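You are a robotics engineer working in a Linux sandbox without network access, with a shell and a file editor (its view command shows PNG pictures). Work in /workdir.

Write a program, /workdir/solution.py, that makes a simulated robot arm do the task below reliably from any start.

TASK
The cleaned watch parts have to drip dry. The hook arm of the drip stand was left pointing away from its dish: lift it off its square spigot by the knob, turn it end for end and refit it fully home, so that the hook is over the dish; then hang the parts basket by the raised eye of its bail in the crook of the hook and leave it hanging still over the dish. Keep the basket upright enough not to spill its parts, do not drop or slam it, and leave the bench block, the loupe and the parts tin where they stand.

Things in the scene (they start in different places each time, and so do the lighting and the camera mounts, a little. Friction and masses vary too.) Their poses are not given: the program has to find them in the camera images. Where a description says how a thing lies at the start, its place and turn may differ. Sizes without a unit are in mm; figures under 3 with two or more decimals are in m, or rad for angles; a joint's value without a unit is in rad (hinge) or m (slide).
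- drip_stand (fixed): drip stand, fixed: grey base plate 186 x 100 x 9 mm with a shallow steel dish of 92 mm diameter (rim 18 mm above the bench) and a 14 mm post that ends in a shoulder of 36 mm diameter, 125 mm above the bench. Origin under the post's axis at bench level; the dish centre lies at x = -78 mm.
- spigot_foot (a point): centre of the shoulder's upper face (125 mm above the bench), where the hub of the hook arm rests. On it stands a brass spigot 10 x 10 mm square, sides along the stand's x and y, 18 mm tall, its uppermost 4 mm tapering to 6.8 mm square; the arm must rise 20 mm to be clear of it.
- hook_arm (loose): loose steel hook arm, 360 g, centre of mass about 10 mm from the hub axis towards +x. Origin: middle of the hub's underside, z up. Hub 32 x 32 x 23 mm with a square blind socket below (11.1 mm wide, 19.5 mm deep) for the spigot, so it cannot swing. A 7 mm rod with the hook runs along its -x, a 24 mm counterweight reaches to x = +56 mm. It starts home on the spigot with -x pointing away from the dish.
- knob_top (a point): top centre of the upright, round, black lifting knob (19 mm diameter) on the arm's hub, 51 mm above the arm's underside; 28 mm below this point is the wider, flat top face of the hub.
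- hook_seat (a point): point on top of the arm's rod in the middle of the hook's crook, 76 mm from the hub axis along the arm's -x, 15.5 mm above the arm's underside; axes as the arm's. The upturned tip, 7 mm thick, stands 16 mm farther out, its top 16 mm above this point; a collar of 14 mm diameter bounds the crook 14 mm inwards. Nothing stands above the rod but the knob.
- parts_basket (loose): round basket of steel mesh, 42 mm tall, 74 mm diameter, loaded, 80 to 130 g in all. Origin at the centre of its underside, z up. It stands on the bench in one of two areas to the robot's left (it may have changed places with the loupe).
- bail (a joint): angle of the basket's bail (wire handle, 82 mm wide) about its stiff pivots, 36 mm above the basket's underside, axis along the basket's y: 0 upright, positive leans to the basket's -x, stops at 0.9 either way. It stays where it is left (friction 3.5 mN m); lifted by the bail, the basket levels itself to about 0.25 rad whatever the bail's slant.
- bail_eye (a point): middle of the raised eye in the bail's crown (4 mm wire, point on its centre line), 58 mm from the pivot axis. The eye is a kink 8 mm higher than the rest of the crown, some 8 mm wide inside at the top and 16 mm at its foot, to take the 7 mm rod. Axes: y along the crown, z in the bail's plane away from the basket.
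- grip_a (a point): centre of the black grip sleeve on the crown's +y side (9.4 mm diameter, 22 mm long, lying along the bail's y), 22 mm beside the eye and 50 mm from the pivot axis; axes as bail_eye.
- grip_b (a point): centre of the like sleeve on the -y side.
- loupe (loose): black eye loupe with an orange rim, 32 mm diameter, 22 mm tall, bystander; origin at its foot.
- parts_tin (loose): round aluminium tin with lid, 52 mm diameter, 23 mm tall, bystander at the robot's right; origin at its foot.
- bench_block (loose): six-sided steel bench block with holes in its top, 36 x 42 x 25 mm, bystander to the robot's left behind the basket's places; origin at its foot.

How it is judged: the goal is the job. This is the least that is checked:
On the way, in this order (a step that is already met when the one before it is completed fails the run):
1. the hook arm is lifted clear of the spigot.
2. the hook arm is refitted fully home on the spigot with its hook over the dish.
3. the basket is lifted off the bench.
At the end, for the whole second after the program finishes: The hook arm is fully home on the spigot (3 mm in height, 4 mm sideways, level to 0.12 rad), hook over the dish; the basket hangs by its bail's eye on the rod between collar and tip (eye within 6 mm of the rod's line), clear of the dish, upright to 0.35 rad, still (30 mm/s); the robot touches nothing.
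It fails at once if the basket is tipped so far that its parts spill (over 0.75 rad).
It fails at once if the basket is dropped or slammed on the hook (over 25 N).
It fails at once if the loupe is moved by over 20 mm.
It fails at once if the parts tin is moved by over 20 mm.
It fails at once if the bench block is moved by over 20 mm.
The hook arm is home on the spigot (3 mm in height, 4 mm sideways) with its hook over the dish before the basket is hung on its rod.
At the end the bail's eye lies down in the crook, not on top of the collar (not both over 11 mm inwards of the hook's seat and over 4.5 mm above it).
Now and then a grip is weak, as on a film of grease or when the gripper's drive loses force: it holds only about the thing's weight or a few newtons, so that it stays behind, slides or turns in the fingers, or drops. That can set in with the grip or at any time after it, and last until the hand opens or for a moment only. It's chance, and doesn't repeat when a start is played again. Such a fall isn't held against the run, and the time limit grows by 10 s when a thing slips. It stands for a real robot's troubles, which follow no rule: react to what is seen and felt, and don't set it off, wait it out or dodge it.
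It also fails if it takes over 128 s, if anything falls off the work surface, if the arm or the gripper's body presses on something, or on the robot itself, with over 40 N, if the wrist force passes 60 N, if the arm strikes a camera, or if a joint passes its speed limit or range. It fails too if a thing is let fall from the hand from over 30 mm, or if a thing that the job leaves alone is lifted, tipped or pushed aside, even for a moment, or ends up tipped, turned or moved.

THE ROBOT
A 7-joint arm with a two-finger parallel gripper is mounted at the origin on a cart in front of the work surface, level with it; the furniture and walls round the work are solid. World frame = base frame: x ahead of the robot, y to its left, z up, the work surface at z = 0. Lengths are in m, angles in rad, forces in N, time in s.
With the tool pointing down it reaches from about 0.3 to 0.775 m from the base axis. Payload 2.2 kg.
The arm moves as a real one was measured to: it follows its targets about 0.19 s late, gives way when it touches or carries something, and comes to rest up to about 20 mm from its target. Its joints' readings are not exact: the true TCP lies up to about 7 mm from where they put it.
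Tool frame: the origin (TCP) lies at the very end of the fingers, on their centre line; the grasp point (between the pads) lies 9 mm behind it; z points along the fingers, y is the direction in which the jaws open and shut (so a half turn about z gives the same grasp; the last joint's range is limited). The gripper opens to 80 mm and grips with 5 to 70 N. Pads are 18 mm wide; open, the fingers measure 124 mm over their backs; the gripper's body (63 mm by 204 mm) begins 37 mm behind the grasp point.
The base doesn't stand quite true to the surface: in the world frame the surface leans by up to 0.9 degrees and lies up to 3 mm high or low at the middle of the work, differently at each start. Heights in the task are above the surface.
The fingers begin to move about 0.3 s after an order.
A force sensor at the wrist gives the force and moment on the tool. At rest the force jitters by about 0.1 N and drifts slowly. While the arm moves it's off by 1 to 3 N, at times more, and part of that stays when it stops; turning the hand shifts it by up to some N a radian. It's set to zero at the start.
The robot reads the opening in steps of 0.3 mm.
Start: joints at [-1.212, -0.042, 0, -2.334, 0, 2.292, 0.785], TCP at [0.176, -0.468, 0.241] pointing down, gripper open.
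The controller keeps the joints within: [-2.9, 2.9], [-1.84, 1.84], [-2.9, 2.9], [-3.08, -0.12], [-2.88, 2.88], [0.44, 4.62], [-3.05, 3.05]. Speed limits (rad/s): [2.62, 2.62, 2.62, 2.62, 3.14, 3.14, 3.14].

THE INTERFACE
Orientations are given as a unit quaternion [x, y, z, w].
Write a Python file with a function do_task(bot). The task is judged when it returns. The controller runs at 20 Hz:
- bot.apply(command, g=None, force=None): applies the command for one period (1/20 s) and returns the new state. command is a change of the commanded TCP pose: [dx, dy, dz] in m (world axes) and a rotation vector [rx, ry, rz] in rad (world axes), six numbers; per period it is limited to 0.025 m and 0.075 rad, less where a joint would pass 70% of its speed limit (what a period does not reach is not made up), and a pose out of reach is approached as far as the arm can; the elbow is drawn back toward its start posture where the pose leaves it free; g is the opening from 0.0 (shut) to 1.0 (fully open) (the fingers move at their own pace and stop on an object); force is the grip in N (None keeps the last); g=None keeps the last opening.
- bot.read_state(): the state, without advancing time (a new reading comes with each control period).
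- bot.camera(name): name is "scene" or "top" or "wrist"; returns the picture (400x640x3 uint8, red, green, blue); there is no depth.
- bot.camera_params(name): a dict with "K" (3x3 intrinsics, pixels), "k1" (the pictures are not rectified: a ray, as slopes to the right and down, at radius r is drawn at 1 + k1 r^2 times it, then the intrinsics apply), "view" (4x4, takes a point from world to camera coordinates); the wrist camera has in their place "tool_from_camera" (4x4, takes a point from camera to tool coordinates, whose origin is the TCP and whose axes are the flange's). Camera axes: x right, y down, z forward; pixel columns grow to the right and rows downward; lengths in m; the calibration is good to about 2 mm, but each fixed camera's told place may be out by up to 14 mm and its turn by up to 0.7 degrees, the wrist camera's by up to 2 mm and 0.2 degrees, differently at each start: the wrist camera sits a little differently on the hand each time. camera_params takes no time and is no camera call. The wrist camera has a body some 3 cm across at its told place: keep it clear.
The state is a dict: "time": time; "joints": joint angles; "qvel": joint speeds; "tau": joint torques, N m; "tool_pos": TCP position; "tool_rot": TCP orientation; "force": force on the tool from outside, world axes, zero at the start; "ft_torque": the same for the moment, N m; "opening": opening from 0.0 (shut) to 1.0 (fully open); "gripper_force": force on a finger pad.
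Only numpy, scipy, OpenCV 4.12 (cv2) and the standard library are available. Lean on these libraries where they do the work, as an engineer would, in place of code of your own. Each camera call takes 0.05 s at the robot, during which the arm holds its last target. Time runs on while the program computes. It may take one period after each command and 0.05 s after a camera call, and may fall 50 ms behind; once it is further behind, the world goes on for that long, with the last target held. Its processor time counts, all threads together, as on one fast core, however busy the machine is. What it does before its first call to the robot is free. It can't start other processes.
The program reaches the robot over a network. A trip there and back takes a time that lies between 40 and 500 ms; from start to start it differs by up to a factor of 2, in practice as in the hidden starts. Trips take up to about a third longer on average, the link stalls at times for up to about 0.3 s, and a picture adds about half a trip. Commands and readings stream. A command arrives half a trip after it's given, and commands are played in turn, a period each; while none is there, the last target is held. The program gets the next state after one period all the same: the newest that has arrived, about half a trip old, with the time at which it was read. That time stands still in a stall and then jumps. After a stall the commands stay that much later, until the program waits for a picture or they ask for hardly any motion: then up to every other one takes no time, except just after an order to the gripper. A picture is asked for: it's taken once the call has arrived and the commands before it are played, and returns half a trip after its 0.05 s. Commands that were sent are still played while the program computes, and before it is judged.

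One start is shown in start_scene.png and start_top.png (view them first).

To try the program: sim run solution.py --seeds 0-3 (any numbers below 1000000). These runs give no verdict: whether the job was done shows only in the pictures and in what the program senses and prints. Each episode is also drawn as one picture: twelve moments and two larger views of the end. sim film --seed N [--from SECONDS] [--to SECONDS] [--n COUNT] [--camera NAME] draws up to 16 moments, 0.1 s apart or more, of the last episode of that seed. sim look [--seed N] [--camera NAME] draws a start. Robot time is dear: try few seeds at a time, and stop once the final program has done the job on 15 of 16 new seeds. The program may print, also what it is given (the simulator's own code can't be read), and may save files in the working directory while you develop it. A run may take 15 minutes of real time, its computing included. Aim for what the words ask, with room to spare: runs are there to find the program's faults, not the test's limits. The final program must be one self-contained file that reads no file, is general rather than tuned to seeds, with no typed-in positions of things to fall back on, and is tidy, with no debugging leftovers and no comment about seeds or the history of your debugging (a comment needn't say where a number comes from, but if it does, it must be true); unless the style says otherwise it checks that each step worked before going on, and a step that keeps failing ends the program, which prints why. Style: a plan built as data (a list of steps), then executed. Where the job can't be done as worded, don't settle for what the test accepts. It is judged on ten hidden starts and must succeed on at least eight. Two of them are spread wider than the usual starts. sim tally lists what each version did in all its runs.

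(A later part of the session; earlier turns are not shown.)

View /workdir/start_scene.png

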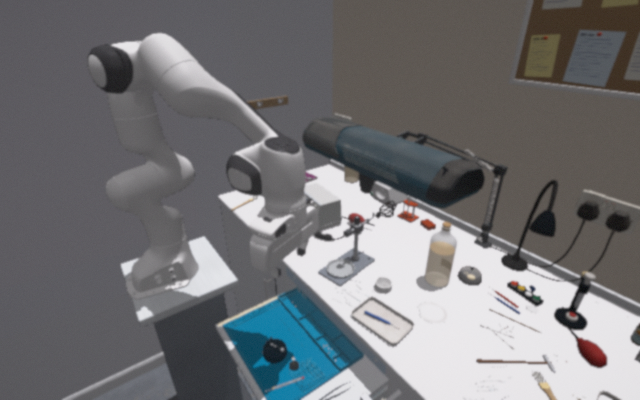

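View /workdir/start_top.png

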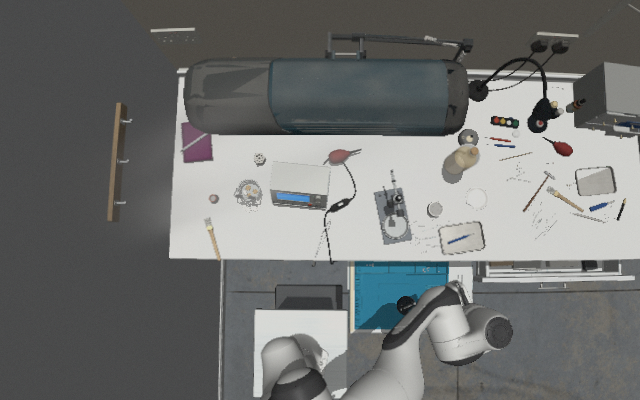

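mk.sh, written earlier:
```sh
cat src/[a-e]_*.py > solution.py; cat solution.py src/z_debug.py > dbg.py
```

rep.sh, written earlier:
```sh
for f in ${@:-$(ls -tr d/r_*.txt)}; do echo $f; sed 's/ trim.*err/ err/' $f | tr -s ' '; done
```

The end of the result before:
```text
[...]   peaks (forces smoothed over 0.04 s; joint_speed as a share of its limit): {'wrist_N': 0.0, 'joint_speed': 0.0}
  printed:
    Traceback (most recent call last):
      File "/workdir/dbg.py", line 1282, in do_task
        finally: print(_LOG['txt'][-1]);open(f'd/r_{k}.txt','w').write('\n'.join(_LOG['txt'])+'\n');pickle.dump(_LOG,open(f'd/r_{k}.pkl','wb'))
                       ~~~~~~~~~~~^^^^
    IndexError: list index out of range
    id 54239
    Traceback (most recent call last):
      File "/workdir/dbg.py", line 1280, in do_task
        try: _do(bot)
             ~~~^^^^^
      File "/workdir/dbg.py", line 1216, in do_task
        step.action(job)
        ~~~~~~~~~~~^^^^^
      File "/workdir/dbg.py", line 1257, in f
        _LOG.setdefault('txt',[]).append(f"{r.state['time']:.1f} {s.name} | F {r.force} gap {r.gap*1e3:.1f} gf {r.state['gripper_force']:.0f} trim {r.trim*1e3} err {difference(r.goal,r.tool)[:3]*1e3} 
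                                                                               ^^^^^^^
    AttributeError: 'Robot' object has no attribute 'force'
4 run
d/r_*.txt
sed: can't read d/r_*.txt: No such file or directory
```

```bash
cd /workdir; sed -i "s/{r.force}/{r.mean('force')}/" src/z_debug.py; sh mk.sh; wc -l src/*; sim run dbg.py --seeds 48,51,29,38 | cut -c1-200; for f in d/r_*.txt; do echo $f; sh rep.sh $f | sed -n '/seat the arm/,$p'; done
```

```text
   88 src/a_head.py
  151 src/b_model.py
  226 src/c_vision.py
  205 src/d_robot.py
  558 src/e_job.py
   54 src/z_debug.py
 1282 total
seed 48: ran (69.74 s, 2.91 s of it while the program computed)
  peaks (forces smoothed over 0.04 s; joint_speed as a share of its limit): {'wrist_N': 8.06, 'joint_speed': 0.51}
  printed:
    id 15839
    Done: the hook arm is turned and the basket hangs over the dish.
       v18 68.2 [0.87 0.94 0.91 0.91] basket [ 409.66 -366.29   50.7 ] yaw 0.13 tilt 0.04 slant -0.01 eye/tool [24.67 -0.5  28.92] droop -0.04 EYE [-1.23  0.85 -1.  ]
seed 51: ran (77.52 s, 3.35 s of it while the program computed)
  peaks (forces smoothed over 0.04 s; joint_speed as a share of its limit): {'wrist_N': 5.12, 'joint_speed': 0.53}
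  printed:
    id 76415
    Done: the hook arm is turned and the basket hangs over the dish.
       v19 75.9 [0.86 0.95 0.89 0.9 ] basket [ 489.67 -343.52   51.43] yaw -0.14 tilt 0.08 slant 0.07 eye/tool [23.03 -2.87 28.63] droop -0.04 EYE [ 1.05  1.33 -0.07]
seed 29: ran (81.3 s, 3.26 s of it while the program computed)
  peaks (forces smoothed over 0.04 s; joint_speed as a share of its limit): {'wrist_N': 5.14, 'joint_speed': 0.35}
  printed:
    id 515
    Done: the hook arm is turned and the basket hangs over the dish.
       v17 79.6 [0.85 0.96 0.92 0.91] basket [ 455.48 -285.72   56.55] yaw -0.20 tilt 0.04 slant 0.03 eye/tool [23.63 -4.44 27.76] droop -0.03 EYE [ 2.2  -0.04 -0.51]
seed 38: ran (87.48 s, 3.97 s of it while the program computed)
  peaks (forces smoothed over 0.04 s; joint_speed as a share of its limit): {'wrist_N': 5.27, 'joint_speed': 0.35}
  printed:
    id 54239
    14.8 s, lift the arm off the spigot: the grip on the knob did not hold
    23.3 s, grip the knob: the fingers did not close firmly on the knob
    Done: the hook arm is turned and the basket hangs over the dish.
       v20 85.9 [0.93 0.95 0.87 0.91] basket [ 403.59 -357.55   54.14] yaw 0.08 tilt 0.05 slant -0.06 eye/tool [21.51 -5.04 28.07] droop -0.05 EYE [ 2.48  0.95 -0.22]
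seed 29 drawn, picture: /workdir/pics/film_29_29.png
seed 38 drawn, picture: /workdir/pics/film_29_38.png
seed 48 drawn, picture: /workdir/pics/film_29_48.png
seed 51 drawn, picture: /workdir/pics/film_29_51.png
4 run
d/r_15839.txt
16.4 seat the arm | F [-0.86 0.51 -3.63] gap 17.7 gf 60 err [-0.83 -0.26 -1.03] d8
 v4 17.0 [0.93 0.94] arm [ 0.2 -1.95 21.51] yaw -0.007 tilt 0.012 held [-2.58 -1.16 29.04] stand [ 484.18 -346.95 1.73] 0.12
 v5 18.7 [0.93 0.94] arm [ 0.19 0.63 19.5 ] yaw 0.002 tilt 0.004 held [-2.58 -1.17 29.04] stand [ 483.81 -347.56 1.72] 0.12
 v6 21.5 [0.89 0.93] arm [ 0.34 -0.68 0.15] yaw 0.003 tilt 0.005 held [-2.59 -1.2 29. ] stand [ 483.7 -347.47 1.84] 0.12
21.5 release the knob | F [-2.24 1.03 0.8 ] gap 17.7 gf 60 err [-0.07 0.53 -8.23] d7
24.0 check the arm | F [-0.73 0.32 0.44] gap 50.0 gf 0 err [-2.57 3.06 0.43] d7
 v7 24.6 [0.94 0.96] arm [ 0.36 -0.47 0.04] yaw 0.004 tilt 0.008 held [ 2.15 -4.6 75.69] stand [ 483.65 -347.87 1.6 ] 0.12
24.6 find the basket | F [-0.74 0.37 0.34] gap 50.0 gf 0 err [-2.29 3.09 0.54] d7
 v8 27.9 [0.94 0.97] basket [652.21 165.85 -0.18] yaw 2.58 tilt 0.02 slant 0.59 eye/tool [ 31.61 73.27 117.53] droop 0.29
27.9 grip a sleeve | F [-1.21 1.07 -0.02] gap 32.0 gf 0 err [ 0.54 1.64 -0.85] d7
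 v9 31.6 [0.86 0.96] basket [653.6 167.45 -0.7 ] yaw 2.58 tilt 0.01 slant 0.56 eye/tool [23.7 -3.78 21.78] droop 0.14
34.6 stand the basket in the open | F [-0.63 0.74 -0.29] gap 8.0 gf 60 err [-1.97 -0.4 0.22] d7
41.9 raise the bail | F [-0.6 0.78 -0.27] gap 8.0 gf 60 err [ 0.64 -1.47 -2.93] d7
43.7 regrip for hanging | F [-0.2 0.23 -0.98] gap 8.0 gf 60 err [2.25 2.74 0.29] d7
 v10 46.6 [0.83 0.93] basket [405.59 -1.79 -1.73] yaw 1.58 tilt 0.02 slant 0.01 eye/tool [ 15.87 0.2 -14.78] droop -0.02
49.2 lift the basket | F [-0.16 0.56 -0.47] gap 8.0 gf 60 err [-1.3 -0.27 0.98] d7
 v11 51.5 [0.93 0.93] basket [410.07 -2.43 57.82] yaw 1.59 tilt 0.04 slant 0.01 eye/tool [ 20.94 -2.35 -16.97] droop -0.00
51.5 bring the basket to the hook | F [-0.27 0.61 -1.06] gap 8.0 gf 60 err [-4.9 0.91 1.86] d7
54.6 thread the bail | F [-0.43 -0.61 -1.29] gap 8.0 gf 60 err [ 5.71 -3.75 -0.73] d7
 v12 55.8 [0.93 0.93 0.9 0.87] basket [ 359.93 -360.44 79.94] yaw 0.12 tilt 0.00 slant 0.01 eye/tool [ 21.03 -2.28 -16.99] droop 0.00 EYE [-48.61 5.17 28.27]
57.9 lower the basket | F [-0.59 -0.28 -1.27] gap 8.0 gf 60 err [ 1.33 0.42 -0.61] d7
 v13 58.8 [0.88 0.91 0.92 0.83] basket [ 409.46 -361.53 64.45] yaw 0.12 tilt 0.00 slant 0.00 eye/tool [ 21.02 -2.29 -16.95] droop 0.00 EYE [-0.87 -3.33 12.72]
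 v14 60.9 [0.65 0.96 0.88 0.88] basket [ 408.16 -359.48 65.28] yaw 0.12 tilt 0.06 slant -0.08 eye/tool [ 21.06 -2.26 -16.99] droop 0.01 EYE [ 0.39 -0.65 13.71]
 v15 63.5 [0.89 0.89 0.83 0.87] basket [ 408.41 -362.6 50.6 ] yaw 0.12 tilt 0.01 slant 0.00 eye/tool [ 21. -2.22 -17.05] droop 0.00 EYE [-1. -0.02 -1. ]
63.5 release the basket | F [-0.53 -0.31 -0.2 ] gap 8.0 gf 60 err [-0.23 1.57 -0.53] d7
66.2 check the basket | F [-0.24 0.08 0.19] gap 32.0 gf 0 err [-1.96 0.23 1.28] d7
 v16 66.9 [0.85 0.92 0.9 0.91] basket [ 409.5 -365.18 50.79] yaw 0.13 tilt 0.03 slant 0.00 eye/tool [23.97 -0.6 28.84] droop -0.04 EYE [-1.18 0.73 -1.02]
 v17 67.4 [0.88 0.95 0.91 0.92] basket [ 409.14 -365.65 50.72] yaw 0.12 tilt 0.03 slant -0.01 eye/tool [24.71 -0.49 28.88] droop -0.03 EYE [-1.24 0.8 -0.96]
 v18 68.2 [0.87 0.94 0.91 0.91] basket [ 409.66 -366.29 50.7 ] yaw 0.13 tilt 0.04 slant -0.01 eye/tool [24.67 -0.5 28.92] droop -0.04 EYE [-1.23 0.85 -1. ]
d/r_515.txt
19.5 seat the arm | F [-2.67 -1.19 -3.38] gap 17.7 gf 60 err [-0.86 -0.33 -1.1 ] d12
 v4 20.6 [0.92 0.97] arm [-1.42 5.38 21.94] yaw 0.002 tilt 0.011 held [-2.57 0.41 28.84] stand [ 527.45 -304.99 7.84] -0.20
 v5 23.6 [0.92 0.95] arm [-0.48 -0.73 20.42] yaw 0.000 tilt 0.002 held [-2.62 0.4 28.9 ] stand [ 528.64 -302.18 7.93] -0.20
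 v6 27.2 [0.91 0.93] arm [0.44 0.29 0.41] yaw 0.006 tilt 0.005 held [-2.64 0.3 28.87] stand [ 528.15 -303.27 7.97] -0.20
27.2 release the knob | F [-4.42 -0.33 2.2 ] gap 17.7 gf 60 err [ 0.19 0.68 -8.41] d12
30.2 check the arm | F [-2.93 -1.08 0.54] gap 50.0 gf 0 err [-3.66 1.89 -0.06] d12
 v7 30.9 [0.93 0.96] arm [ 0.48 1.39 -0.21] yaw 0.007 tilt 0.019 held [-0.77 -6.19 76.08] stand [ 528.13 -303.64 8.3 ] -0.20
30.9 find the basket | F [-2.86 -1.08 0.35] gap 50.0 gf 0 err [-3.44 1.91 0.03] d12
 v8 34.7 [0.84 0.96] basket [450.78 147.66 2.03] yaw 2.97 tilt 0.01 slant 0.47 eye/tool [ 4.66 -14.74 113.55] droop 0.08
34.7 grip a sleeve | F [-2.78 -1.01 0.15] gap 32.0 gf 0 err [-2.16 1.3 -3.15] d12
 v9 38.3 [0.84 0.94] basket [448.83 150.26 1.37] yaw 2.98 tilt 0.01 slant 0.46 eye/tool [24.86 -7.62 21.67] droop -0.01
42.2 stand the basket in the open | F [-2.98 -1.21 0.55] gap 8.0 gf 60 err [-1.28 -0.64 -0.95] d12
49.0 raise the bail | F [-1.95 0.31 -0.85] gap 8.0 gf 60 err [ 2.32 -0.9 -2.42] d12
51.5 regrip for hanging | F [-1.68 0.39 -0.06] gap 8.0 gf 60 err [ 3.78 0.93 -2.02] d12
 v10 55.8 [0.87 0.9 ] basket [403.66 0.56 2.66] yaw 1.60 tilt 0.02 slant 0.04 eye/tool [ 14.65 -4.78 -13.64] droop -0.02
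58.9 lift the basket | F [-1.52 0.38 0.15] gap 8.0 gf 60 err [-0.61 0.28 0.04] d12
 v11 61.9 [0.84 0.9 ] basket [408.93 0.69 61.49] yaw 1.61 tilt 0.03 slant 0.01 eye/tool [ 22.04 -0.62 -16.2 ] droop 0.00
61.9 bring the basket to the hook | F [-1.61 0.32 -0.63] gap 8.0 gf 60 err [-5.06 0.39 1.55] d12
65.1 thread the bail | F [ 0.71 -1.24 -0.69] gap 8.0 gf 60 err [ 5.12 -4.66 -0.89] d12
 v12 66.6 [0.93 0.95 0.87 0.83] basket [ 405.89 -274.55 85.61] yaw -0.21 tilt 0.00 slant 0.01 eye/tool [ 22.23 -0.58 -16.51] droop 0.00 EYE [-47.19 -2.35 28.85]
69.0 lower the basket | F [ 0.82 -0.71 -0.72] gap 8.0 gf 60 err [ 1.1 -0.55 -1.82] d12
 v13 70.3 [0.89 0.9 0.88 0.86] basket [ 453.59 -281.66 70.12] yaw -0.19 tilt 0.02 slant -0.02 eye/tool [ 22.28 -0.47 -16.58] droop 0.00 EYE [ 1.52 -0.25 13.44]
 v14 73.6 [0.85 0.93 0.88 0.83] basket [ 455.28 -282.78 56.26] yaw -0.19 tilt 0.02 slant 0.02 eye/tool [ 22.2 -0.55 -16.4 ] droop 0.00 EYE [ 2.18 -0.22 -0.48]
73.6 release the basket | F [ 0.61 -1.08 0.32] gap 8.0 gf 60 err [-1.57 0.77 -1.24] d12
76.7 check the basket | F [ 0.63 -1.15 0.59] gap 32.0 gf 0 err [-2.81 0.64 2.02] d12
 v15 77.7 [0.84 0.94 0.9 0.9 ] basket [ 455.97 -284.43 56.81] yaw -0.20 tilt 0.06 slant 0.05 eye/tool [23.12 -4.02 27.43] droop -0.02 EYE [ 2.1 -0.17 -0.32]
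 v16 78.6 [0.85 0.95 0.91 0.91] basket [ 456.73 -285.84 56.67] yaw -0.20 tilt 0.07 slant 0.06 eye/tool [23.68 -4.45 27.7 ] droop -0.03 EYE [ 2.23 -0.09 -0.47]
 v17 79.6 [0.85 0.96 0.92 0.91] basket [ 455.48 -285.72 56.55] yaw -0.20 tilt 0.04 slant 0.03 eye/tool [23.63 -4.44 27.76] droop -0.03 EYE [ 2.2 -0.04 -0.51]
d/r_54239.txt
35.6 seat the arm | F [ 0.02 -0.06 -3.45] gap 17.7 gf 60 err [-0.37 0.09 0.55] d7
 v7 36.3 [0.9 0.91] arm [-2.6 3.9 22.16] yaw -0.004 tilt 0.007 held [-1.88 0.5 29.55] stand [ 478.96 -351.69 6.05] 0.07
 v8 38.6 [0.9 0.95] arm [-0.3 1.13 20.59] yaw 0.003 tilt 0.002 held [-1.87 0.52 29.55] stand [ 479.56 -350.9 6.19] 0.08
 v9 41.6 [0.87 0.92] arm [ 0.29 -0.29 0.09] yaw 0.005 tilt 0.007 held [-1.99 0.41 29.54] stand [ 478.75 -351.54 6.13] 0.07
41.6 release the knob | F [-1.37 1.23 1.43] gap 17.7 gf 60 err [ 0.55 0.57 -8.01] d7
44.1 check the arm | F [-0.17 0.36 0.46] gap 50.0 gf 0 err [-3.21 2.73 0.19] d7
 v10 44.6 [0.89 0.96] arm [ 1.18 0.08 -0.49] yaw 0.006 tilt 0.008 held [ 3.04 -4.3 75.55] stand [ 478.81 -351.91 6.71] 0.07
44.6 find the basket | F [-0.08 0.39 0.41] gap 50.0 gf 0 err [-2.96 2.72 0.29] d7
 v11 48.5 [0.92 0.9 ] basket [614.7 287.66 3.54] yaw 2.90 tilt 0.01 slant 0.47 eye/tool [ -9.07 33.44 110.14] droop 0.11
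48.5 grip a sleeve | F [ 0.12 0.49 -0.07] gap 32.0 gf 0 err [-1.32 2.63 -0.46] d7
 v12 51.1 [0.89 0.88] basket [613.78 288.99 2.58] yaw 2.91 tilt 0.00 slant 0.48 eye/tool [24.56 -5.67 20.11] droop -0.03
54.5 stand the basket in the open | F [-0.06 0.02 -0.37] gap 8.0 gf 60 err [-2.32 -0.94 -0.62] d7
61.5 raise the bail | F [ 0. 0.18 -0.87] gap 8.0 gf 60 err [ 2.71 -2.09 -3. ] d7
63.2 regrip for hanging | F [ 0.09 -0.63 -0.86] gap 8.0 gf 60 err [1.69 3.18 1.98] d7
 v13 66.3 [0.93 0.94] basket [406.79 1.84 0.97] yaw 1.59 tilt 0.03 slant -0.04 eye/tool [ 16.97 0.22 -11.8 ] droop -0.02
68.8 lift the basket | F [ 0.07 -0.34 -0.32] gap 8.0 gf 60 err [-0.41 -0.1 -0.76] d7
 v14 71.0 [0.92 0.93] basket [412.46 0.72 60.85] yaw 1.60 tilt 0.04 slant -0.06 eye/tool [ 22.3 -0.52 -15.18] droop 0.01
71.0 bring the basket to the hook | F [ 0.29 -0.56 -0.84] gap 8.0 gf 60 err [-5.34 0.92 1.23] d7
74.2 thread the bail | F [-0.32 -0.94 -0.62] gap 8.0 gf 60 err [ 4.89 -4.64 -1.61] d7
 v15 75.5 [0.92 0.96 0.9 0.86] basket [ 351.59 -357.43 83.56] yaw 0.08 tilt 0.07 slant -0.06 eye/tool [ 22.37 -0.49 -15.3 ] droop 0.01 EYE [-46.33 -2. 29.05]
77.6 lower the basket | F [-0. -0.71 -0.98] gap 8.0 gf 60 err [ 0.76 -1.76 -2.16] d7
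 v16 78.5 [0.9 0.93 0.84 0.88] basket [ 399.29 -352.01 67.98] yaw 0.08 tilt 0.08 slant -0.08 eye/tool [ 22.44 -0.45 -15.41] droop 0.01 EYE [ 1.17 -1.68 13.5 ]
 v17 81.3 [0.7 0.93 0.85 0.88] basket [ 397.58 -354.65 54.18] yaw 0.08 tilt 0.12 slant -0.12 eye/tool [ 22.39 -0.49 -15.45] droop -0.00 EYE [ 3.2 1.03 -0.19]
81.3 release the basket | F [-0.43 -0.37 -0.09] gap 8.0 gf 60 err [-0.93 1.75 -0.98] d7
83.9 check the basket | F [-0.27 -0.42 0.74] gap 32.0 gf 0 err [-3.95 3.05 3.68] d7
 v18 84.7 [0.93 0.95 0.87 0.91] basket [ 401.05 -357.19 54.35] yaw 0.07 tilt 0.07 slant -0.09 eye/tool [21.82 -4.83 27.81] droop -0.04 EYE [ 2.52 0.84 -0.08]
 v19 85.3 [0.91 0.94 0.87 0.92] basket [ 403.93 -357.93 54.18] yaw 0.08 tilt 0.05 slant -0.05 eye/tool [21.48 -5.04 28.04] droop -0.05 EYE [ 2.6 1.08 -0.39]
 v20 85.9 [0.93 0.95 0.87 0.91] basket [ 403.59 -357.55 54.14] yaw 0.08 tilt 0.05 slant -0.06 eye/tool [21.51 -5.04 28.07] droop -0.05 EYE [ 2.48 0.95 -0.22]
d/r_76415.txt
16.9 seat the arm | F [ 0.01 0.22 -3.53] gap 17.7 gf 60 err [-0.83 0.78 0.75] d8
 v4 17.6 [0.91 0.96] arm [-0.46 2.96 22.16] yaw 0.002 tilt 0.029 held [-2.83 -0.43 28.82] stand [ 561.8 -352.05 2.23] -0.15
 v5 20.0 [0.93 0.94] arm [-0.34 0.45 19.97] yaw -0.004 tilt 0.006 held [-2.83 -0.45 28.86] stand [ 562.87 -351. 2.75] -0.14
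 v6 23.0 [0.87 0.94] arm [ 0.32 -0.09 0.09] yaw 0.002 tilt 0.005 held [-3.03 -0.5 28.85] stand [ 562.49 -351.31 3.01] -0.15
23.0 release the knob | F [-1.31 0.4 0.98] gap 17.7 gf 60 err [ 0.29 0.33 -8.36] d8
25.7 check the arm | F [-0.03 0.24 0.57] gap 50.0 gf 0 err [-2.87 2.81 -0.2 ] d8
 v7 26.3 [0.9 0.95] arm [ 0.34 1.37 -0.37] yaw 0.004 tilt 0.018 held [ 0.31 -5.69 76.06] stand [ 562.53 -351.72 3.34] -0.15
26.3 find the basket | F [0.04 0.34 0.47] gap 50.0 gf 0 err [-2.57 2.85 -0.08] d8
 v8 30.4 [0.83 0.99] basket [569.57 410.8 -2.11] yaw 0.24 tilt 0.01 slant -0.67 eye/tool [ 60.93 -16.84 121.11] droop -0.14
30.4 grip a sleeve | F [ 0.23 1.17 -0.18] gap 32.0 gf 0 err [-1.03 2.5 -1.23] d8
 v9 34.6 [0.85 0.98] basket [567.8 411.77 -2.1 ] yaw 0.24 tilt 0.01 slant -0.67 eye/tool [24.05 -9.31 23.93] droop 0.12
37.9 stand the basket in the open | F [-0.26 0.16 0.06] gap 8.0 gf 60 err [-1.37 -0.54 -0.3 ] d8
45.3 raise the bail | F [ 0.27 0.22 -0.31] gap 8.0 gf 60 err [ 1.35 -0.3 -3.59] d8
48.4 regrip for hanging | F [-0.1 0.17 -1.25] gap 8.0 gf 60 err [ 5.17 0.77 -1.87] d8
 v10 52.6 [0.91 0.9 ] basket [405.37 0.94 -2.17] yaw 1.59 tilt 0.03 slant 0.08 eye/tool [ 15.76 -8.11 -12.47] droop -0.02
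55.3 lift the basket | F [0.17 0.32 0.03] gap 8.0 gf 60 err [ 0.25 0.7 -0.41] d8
 v11 57.7 [0.86 0.96] basket [410.43 1.85 57.14] yaw 1.60 tilt 0.03 slant 0.07 eye/tool [ 23.11 -1.45 -15.91] droop 0.00
57.7 bring the basket to the hook | F [ 0.21 0.31 -1.04] gap 8.0 gf 60 err [-4.02 0.68 1.23] d8
60.9 thread the bail | F [ 0.29 -0.27 -1.35] gap 8.0 gf 60 err [ 5.24 -2.72 -0.14] d8
 v12 62.1 [0.87 0.91 0.91 0.88] basket [ 438.77 -332.2 80.11] yaw -0.15 tilt 0.06 slant 0.07 eye/tool [ 23.2 -1.39 -15.93] droop 0.01 EYE [-49.45 2.02 28.67]
64.3 lower the basket | F [ 0.06 0.01 -1.14] gap 8.0 gf 60 err [ 2.49 -1.02 0.01] d8
 v13 65.5 [0.9 0.93 0.9 0.9 ] basket [ 488.8 -341.85 64.93] yaw -0.15 tilt 0.06 slant 0.05 eye/tool [ 23.04 -1.4 -15.71] droop 0.01 EYE [ 0.56 -2.96 13.38]
 v14 67.6 [0.72 0.93 0.88 0.9 ] basket [ 492.01 -338.95 65.55] yaw -0.14 tilt 0.14 slant 0.14 eye/tool [ 23.19 -1.3 -16.03] droop 0.01 EYE [-0.01 -1.57 13.77]
 v15 70.2 [0.83 0.92 0.91 0.84] basket [ 490.03 -340.08 51.23] yaw -0.14 tilt 0.07 slant 0.07 eye/tool [ 23.16 -1.34 -15.98] droop 0.00 EYE [ 1.2 1.46 -0.36]
70.2 release the basket | F [ 0.2 0.24 -0.27] gap 8.0 gf 60 err [-0.42 1.04 -1.29] d8
73.0 check the basket | F [ 0.48 -0.04 -0.02] gap 32.0 gf 0 err [-2.91 0.34 1.28] d8
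 v16 73.8 [0.66 0.83 0.89 0.89] basket [ 490.61 -342.1 49.15] yaw -0.13 tilt 0.04 slant 0.01 eye/tool [22.87 -2.95 30.88] droop -0.03 EYE [ 1.81 1.81 -2.41]
 v17 74.5 [0.84 0.95 0.88 0.93] basket [ 489.73 -344.33 51.54] yaw -0.14 tilt 0.09 slant 0.08 eye/tool [23.08 -2.84 28.55] droop -0.05 EYE [ 1.1 1.31 -0.08]
 v18 75.2 [0.91 0.93 0.9 0.92] basket [ 489.42 -342.89 51.22] yaw -0.14 tilt 0.06 slant 0.05 eye/tool [22.97 -2.87 28.79] droop -0.04 EYE [ 1.08 1.37 -0.24]
 v19 75.9 [0.86 0.95 0.89 0.9 ] basket [ 489.67 -343.52 51.43] yaw -0.14 tilt 0.08 slant 0.07 eye/tool [23.03 -2.87 28.63] droop -0.04 EYE [ 1.05 1.33 -0.07]
```

```bash
cd /workdir; cat src/d_robot.py src/z_debug.py; cat mk.sh rep.sh
```

```bash
cd /workdir; cat src/e_job.py
```

```bash
cd /workdir; cat src/a_head.py src/b_model.py src/c_vision.py; cat dev.py; sim tally | tail -30
```

```text
# ---------------------------------------------------------------- the robot

PERIOD = 0.05
FULL_OPENING = 80 * MM
LINKS = [pose(a * X, twist * np.pi / 2 * X) @ pose(d * Z)
         for a, d, twist in ((0, 0.333, 0), (0, 0, -1), (0, 0.316, 1), (0.0825, 0, 1),
                             (-0.0825, 0.384, -1), (0, 0, 1), (0.088, 0, 1))]
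HAND = pose(0.2192 * Z, -np.pi / 4 * Z)
JOINT_STIFFNESS = np.diag([40, 30, 50, 25, 35, 25, 10])
TOOL_STIFFNESS = np.diag([400, 400, 400, 15, 15, 15])
JOINT_FRICTION = np.array([0.8, 1.4, 0.78, 1.1, 0.65, 0.6, 0.38])      # N m
DITHER = 1.6 * np.array([1, -1, 1, -1, -1, 1, -1])                     # torques as multiples of the friction
DITHER_WAVE = (1, 1, 0, -1, -1, 0)
MAX_TRIM = np.repeat([25 * MM, 0.08], 3)
COLLISION_FORCE = 14

Pace = namedtuple("Pace", "speed turn_rate ramp dither")
TRAVEL = Pace(0.30, 1.2, 0.6, 0)
CARRY = Pace(0.17, 1.1, 0.6, 0)
SLOW = Pace(0.07, 0.35, 0.4, 0)
FINE = Pace(0.055, 0.35, 0.3, 1)
CREEP = Pace(0.02, 0.15, 0.2, 1)


def kinematics(joints):
    """The tool's pose and its Jacobian."""
    T, frames = np.eye(4), []
    for link, angle in zip(LINKS, joints):
        T = T @ link @ pose(rotvec=angle * Z)
        frames.append(T)
    tool, frames = T @ HAND, np.array(frames)
    axes = frames[:, :3, 2]
    return tool, np.c_[np.cross(axes, tool[:3, 3] - frames[:, :3, 3]), axes].T


def wrist_angle(T):
    """Roughly the angle of the last joint when the tool is at T."""
    return wrap(np.pi / 4 + np.arctan2(T[1, 3], T[0, 3]) - yaw_of(T))


def path_coordinates(T):
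    """Position, yaw, pitch and roll, the yaw unwrapped so that paths stay within the last joint's range."""
    _, pitch, roll = Rotation.from_matrix(T[:3, :3] * [1, -1, -1]).as_euler("ZYX")
    return np.r_[T[:3, 3], np.pi / 4 + np.arctan2(T[1, 3], T[0, 3]) - wrist_angle(T), pitch, roll]


def path_pose(c):
    return pose(c[:3], c[3] * Z) @ pose(rotvec=c[4] * Y) @ pose(rotvec=(c[5] + np.pi) * X)


# Keep-out boxes (low corner, high corner) round the workplace's fixed furniture.
FURNITURE = np.array([[(0.70, -0.48, 0.21), (0.90, 0.34, 0.33)],        # bench lamp
                      [(0.50, -0.09, 0.00), (0.64, 0.125, 0.10)],       # instrument
                      [(-1.0, 0.49, -1.0), (2.00, 1.00, 2.00)]])        # left wall
# Balls (x, y, z, radius) that cover the gripper's body, the camera and the wrist, in the tool frame.
HAND_BALLS = MM * np.array([(x, y, z, 10) for x in (-21, 0, 21) for y in np.linspace(-92, 92, 11) for z in (-56, -90, -122)]
                           + [(81, 18, -92, 16), (55, 0, -140, 30)] + [(0, 0, z, 47) for z in range(-300, -140, 30)])


def clearance(tool, boxes, frame=np.eye(4)):
    """Least distance from hand, camera and wrist to boxes that are given in `frame`."""
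    left = unit(np.cross(tool[:3, 3] * [1, 1, 0], tool[:3, 2]))
    forearm_end = tool[:3, 3] - 0.219 * tool[:3, 2] - 0.088 * np.cross(tool[:3, 2], left) + 0.09 * left
    centres = transform(inv(frame), np.vstack([transform(tool, HAND_BALLS[:, :3]), forearm_end]))[:, None]
    beyond = np.maximum(boxes[:, 0] - centres, centres - boxes[:, 1])
    distances = norm(beyond.clip(0), axis=2) + beyond.max(2).clip(None, 0)
    return (distances.min(1) - np.r_[HAND_BALLS[:, 3], 0.06]).min()


class Robot:
    """Moves the soft arm accurately over a slow link.

    The joints stick within some millimetres of their target, so fine moves add a dither to the
    command that just overcomes the friction. The steady error that is left is learnt as `trim`.
    """

    def __init__(self, bot):
        self.bot, self.state = bot, bot.read_state()
        self.goal = self.command = self.expected = self.tool
        self.joints = np.array(self.state["joints"])    # estimate of the commanded joint angles
        self.trim = np.zeros(6)
        self.sag = 0.0                                  # allowance for the weight in the hand
        self.ticks = 0
        self.dither = 0.0
        self.trips = []
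        self.sent = deque([self.tool] * 30, 30)
        self.readings = deque([self.state], len(DITHER_WAVE))

    @property
    def tool(self):
        return pose(self.state["tool_pos"], Rotation.from_quat(self.state["tool_rot"]).as_rotvec())

    @property
    def gap(self):
        return self.state["opening"] * FULL_OPENING

    @property
    def delay(self):
        """Periods from a command to the first reading that shows it."""
        return int(np.clip(np.median(self.trips or [0.3]), 0.04, 0.7) / PERIOD) + 2

    def mean(self, key):
        """A reading averaged over one cycle of the dither."""
        return np.mean([reading[key] for reading in self.readings], axis=0)

    def tick(self, dither=0.0, learn=False, opening=None, grip=None):
        """Command the goal for one period, within the controller's limits so that no motion is lost."""
        reached, J = kinematics(self.joints)
        to_joints = np.linalg.pinv(J)
        target = displaced(raised(self.goal, self.sag), self.trim)
        if dither:
            torques = (JOINT_STIFFNESS + J.T @ TOOL_STIFFNESS @ J) @ to_joints
            shake = np.linalg.lstsq(torques / JOINT_FRICTION[:, None], DITHER, rcond=None)[0]
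            target = displaced(target, dither * shake * DITHER_WAVE[self.ticks % len(DITHER_WAVE)])
        change = difference(target, self.command)
        change /= max(1, norm(change[:3]) / 0.024, norm(change[3:]) / 0.074, abs(to_joints @ change).max() / 0.08)
        self.command = displaced(self.command, change)
        elbow_drift = (np.eye(7) - to_joints @ J) @ (self.state["joints"] - self.joints)
        self.joints += to_joints @ difference(self.command, reached) + 0.05 * elbow_drift

        last_time = self.state["time"]
        self.state = self.bot.apply(change, opening, grip)
        self.readings.append(self.state)
        self.ticks += 1
        self.dither = dither

        self.sent.append(displaced(self.goal, self.trim))
        self.expected = displaced(self.expected, 0.2 * difference(self.sent[-self.delay], self.expected))
        if learn and self.state["time"] > last_time:
            underway = difference(self.sent[-1], self.expected) / np.repeat([3 * MM, 0.015], 3)
            self.trim += 0.055 / (1 + underway ** 4) * (difference(self.expected, self.tool) - self.trim)
            self.trim = np.clip(self.trim, -MAX_TRIM, MAX_TRIM)

    def move(self, waypoints, pace, until=None, learn=True):
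        """Run smoothly through the waypoints; stop and return True as soon as until() holds."""
        knots = np.array([path_coordinates(T) for T in [self.goal, *waypoints]])
        legs = np.diff(knots, axis=0)
        durations = np.maximum(norm(legs[:, :3], axis=1) / pace.speed, norm(legs[:, 3:], axis=1) / pace.turn_rate)
        times = np.r_[0, np.cumsum(durations + 1e-3)]
        clock = np.arange(-pace.ramp, times[-1] + pace.ramp + (self.delay + 3) * PERIOD, PERIOD)
        window = np.hanning(round(pace.ramp / PERIOD) + 2)
        path = np.array([np.convolve(np.interp(clock, times, k), window / window.sum(), "valid") for k in knots.T]).T
        limit = max(COLLISION_FORCE, norm(self.mean("force")) + 3)
        for coordinates in path:
            self.goal = path_pose(coordinates)
            self.tick(pace.dither, learn and pace.dither)
            if until and until():
                if pace.dither:
                    self.relax()
                return True
            if norm(self.mean("force")) > limit:
                self.relax()
                raise StepFailed("the hand ran into something")
        return False

    def settle(self, tolerance, patience=1.6):
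        for _ in range(round(patience / PERIOD)):
            miss = (self.goal[:3, 3] - self.mean("tool_pos")) * [1, 1, 0.6]
            if norm(miss) < tolerance and norm(difference(self.goal, self.tool)[3:]) < 0.025:
                break
            self.tick(dither=1, learn=True)

    def place(self, T, tolerance=1.2 * MM):
        self.move([T], FINE)
        self.settle(tolerance)

    def relax(self):
        """Stop pressing: make the present pose the goal."""
        self.goal = self.tool
        for _ in range(3):
            self.tick()

    def calm(self):
        """Fade the dither out, so that the joints stop in the middle of its swing."""
        for dither in (0.85, 0.75, 0.65, 0.5) if self.dither else ():
            self.tick(dither)
        self.tick()

    def order_gap(self, gap, grip=None):
        self.tick(self.dither, opening=gap / FULL_OPENING, grip=grip)

    def work_fingers(self, gap, grip=None):
        """Order the fingers to a gap and wait until they have stopped."""
        self.order_gap(gap, grip)
        moving_by = self.ticks + self.delay + 6
        self.calm()
        gaps = {}
        while self.ticks < moving_by + 40:
            self.tick()
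            if self.ticks >= moving_by:
                gaps[self.state["time"]] = self.gap
            if abs(self.gap - gap) < MM or len(gaps) >= 5 and np.ptp(list(gaps.values())[-5:]) < 0.4 * MM:
                break

    def look(self, name="wrist"):
        self.calm()
        asked = self.state["time"]
        image = self.bot.camera(name)
        self.state = self.bot.read_state()
        if name != "wrist":
            return View(image, self.bot.camera_params(name))
        self.trips.append((self.state["time"] - asked - PERIOD) / 1.5)
        return View(image, self.bot.camera_params(name), self.tool, self.state["opening"])



# ---- development wrapper
import pickle, traceback, time as _time
np.set_printoptions(precision=2,suppress=True,linewidth=200)
_LOG=dict(views=[],fits=[],ticks=[]);_J=[]
_vi=View.__init__
def _init(self,*a):
    _vi(self,*a);self.n=len(_LOG['views']);_LOG['views'].append(a)
View.__init__=_init
_fit=fit
def fit(view,models,*a,**k):
    r=_fit(view,models,*a,**k);names=[n for m in models for n in ('STAND','HOOK_ARM','BASKET','BAIL') if globals()[n] is m]
    _LOG['fits'].append((view.n,names,r.poses,r.support));d=dict(zip(names,r.poses));x=''
    if names==['STAND','HOOK_ARM']: T=inv(d['STAND'])@d['HOOK_ARM'];x=f"arm {T[:3,3]*1e3-[0,0,125]} yaw {yaw_of(T):.3f} tilt {tilt_of(T):.3f} held {(inv(view.tool)@d['HOOK_ARM'])[:3,3]*1e3} stand {d['STAND'][:3,3]*1e3} {yaw_of(d['STAND']):.2f}"
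    if names==['BAIL']: return r
    if 'BAIL' in d:
        H=inv(view.tool)@d['BAIL'];x=f"basket {d['BASKET'][:3,3]*1e3} yaw {yaw_of(d['BASKET']):.2f} tilt {tilt_of(d['BASKET']):.2f} slant {slant_of(d['BASKET'],d['BAIL']):.2f} eye/tool {transform(H,BAIL_EYE)*1e3} droop {H[0,2]:.2f}"
        if 'HOOK_ARM' in d: x+=f" EYE {(transform(inv(d['HOOK_ARM'])@d['BAIL'],BAIL_EYE)-HOOK_SEAT)*1e3-[0,0,2]}"
    if r.support.sum()<max(f[3].sum() for f in _LOG['fits'] if f[0]==view.n): return r
    if _LOG['txt'][-1].startswith(f'   v{view.n} '): _LOG['txt'].pop()
    _LOG.setdefault('txt',[]).append(f"   v{view.n} {_J[0].robot.state['time']:.1f} {r.support} {x}");return r
_tick=Robot.tick
def _t(self,*a,**k):
    _tick(self,*a,**k);_LOG['ticks'].append((self.goal,self.trim.copy(),self.state))
Robot.tick=_t
def _w(s):
    def f(job):
        _J[:]=[job];r=job.robot
        _LOG.setdefault('txt',[]).append(f"{r.state['time']:.1f} {s.name} | F {r.mean('force')} gap {r.gap*1e3:.1f} gf {r.state['gripper_force']:.0f} trim {r.trim*1e3} err {difference(r.goal,r.tool)[:3]*1e3} d{r.delay}")
        try: s.action(job)
        except StepFailed as e: _LOG['txt'].append('!!! '+str(e));raise
    return s._replace(action=f)
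PLAN=[_w(s) for s in PLAN]
class _Faulty:
    "(step, seconds into it, duration, extra gap mm): loosens the fingers to rehearse recovery"
    def __init__(s,b,f): s.b=b;s.f=f;s.n=0;s.done=False;s.F=50
    def __getattr__(s,a): return getattr(s.b,a)
    def apply(s,c,g=None,force=None):
        name,t0,dur,mm=s.f
        if force: s.F=force
        if s.n or any(name in x for x in _LOG['txt'][-3:]): s.n+=1
        if not s.done and s.n>=t0*20+1:
            if g is not None: s.done=True
            elif s.n==int(t0*20)+1: g=s.b.read_state()['opening']+mm/80;force=5;print('FAULT',s.b.read_state()['time'])
            elif s.n>(t0+dur)*20: g=0.;s.done=True
        return s.b.apply(c,g,force)
_do=do_task
FAULT=None
def do_task(bot):
    k=int(bot.camera_params('top')['view'][2][3]*1e7)%100000;print('id',k)
    if FAULT: bot=_Faulty(bot,FAULT if isinstance(FAULT,tuple) else FAULT[k])
    try: _do(bot)
    except Exception: print(traceback.format_exc())
    finally: print(_LOG['txt'][-1]);open(f'd/r_{k}.txt','w').write('\n'.join(_LOG['txt'])+'\n');pickle.dump(_LOG,open(f'd/r_{k}.pkl','wb'))
cat src/[a-e]_*.py > solution.py; cat solution.py src/z_debug.py > dbg.py
for f in ${@:-$(ls -tr d/r_*.txt)}; do echo $f; sed 's/ trim.*err/ err/' $f | tr -s ' '; done
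```

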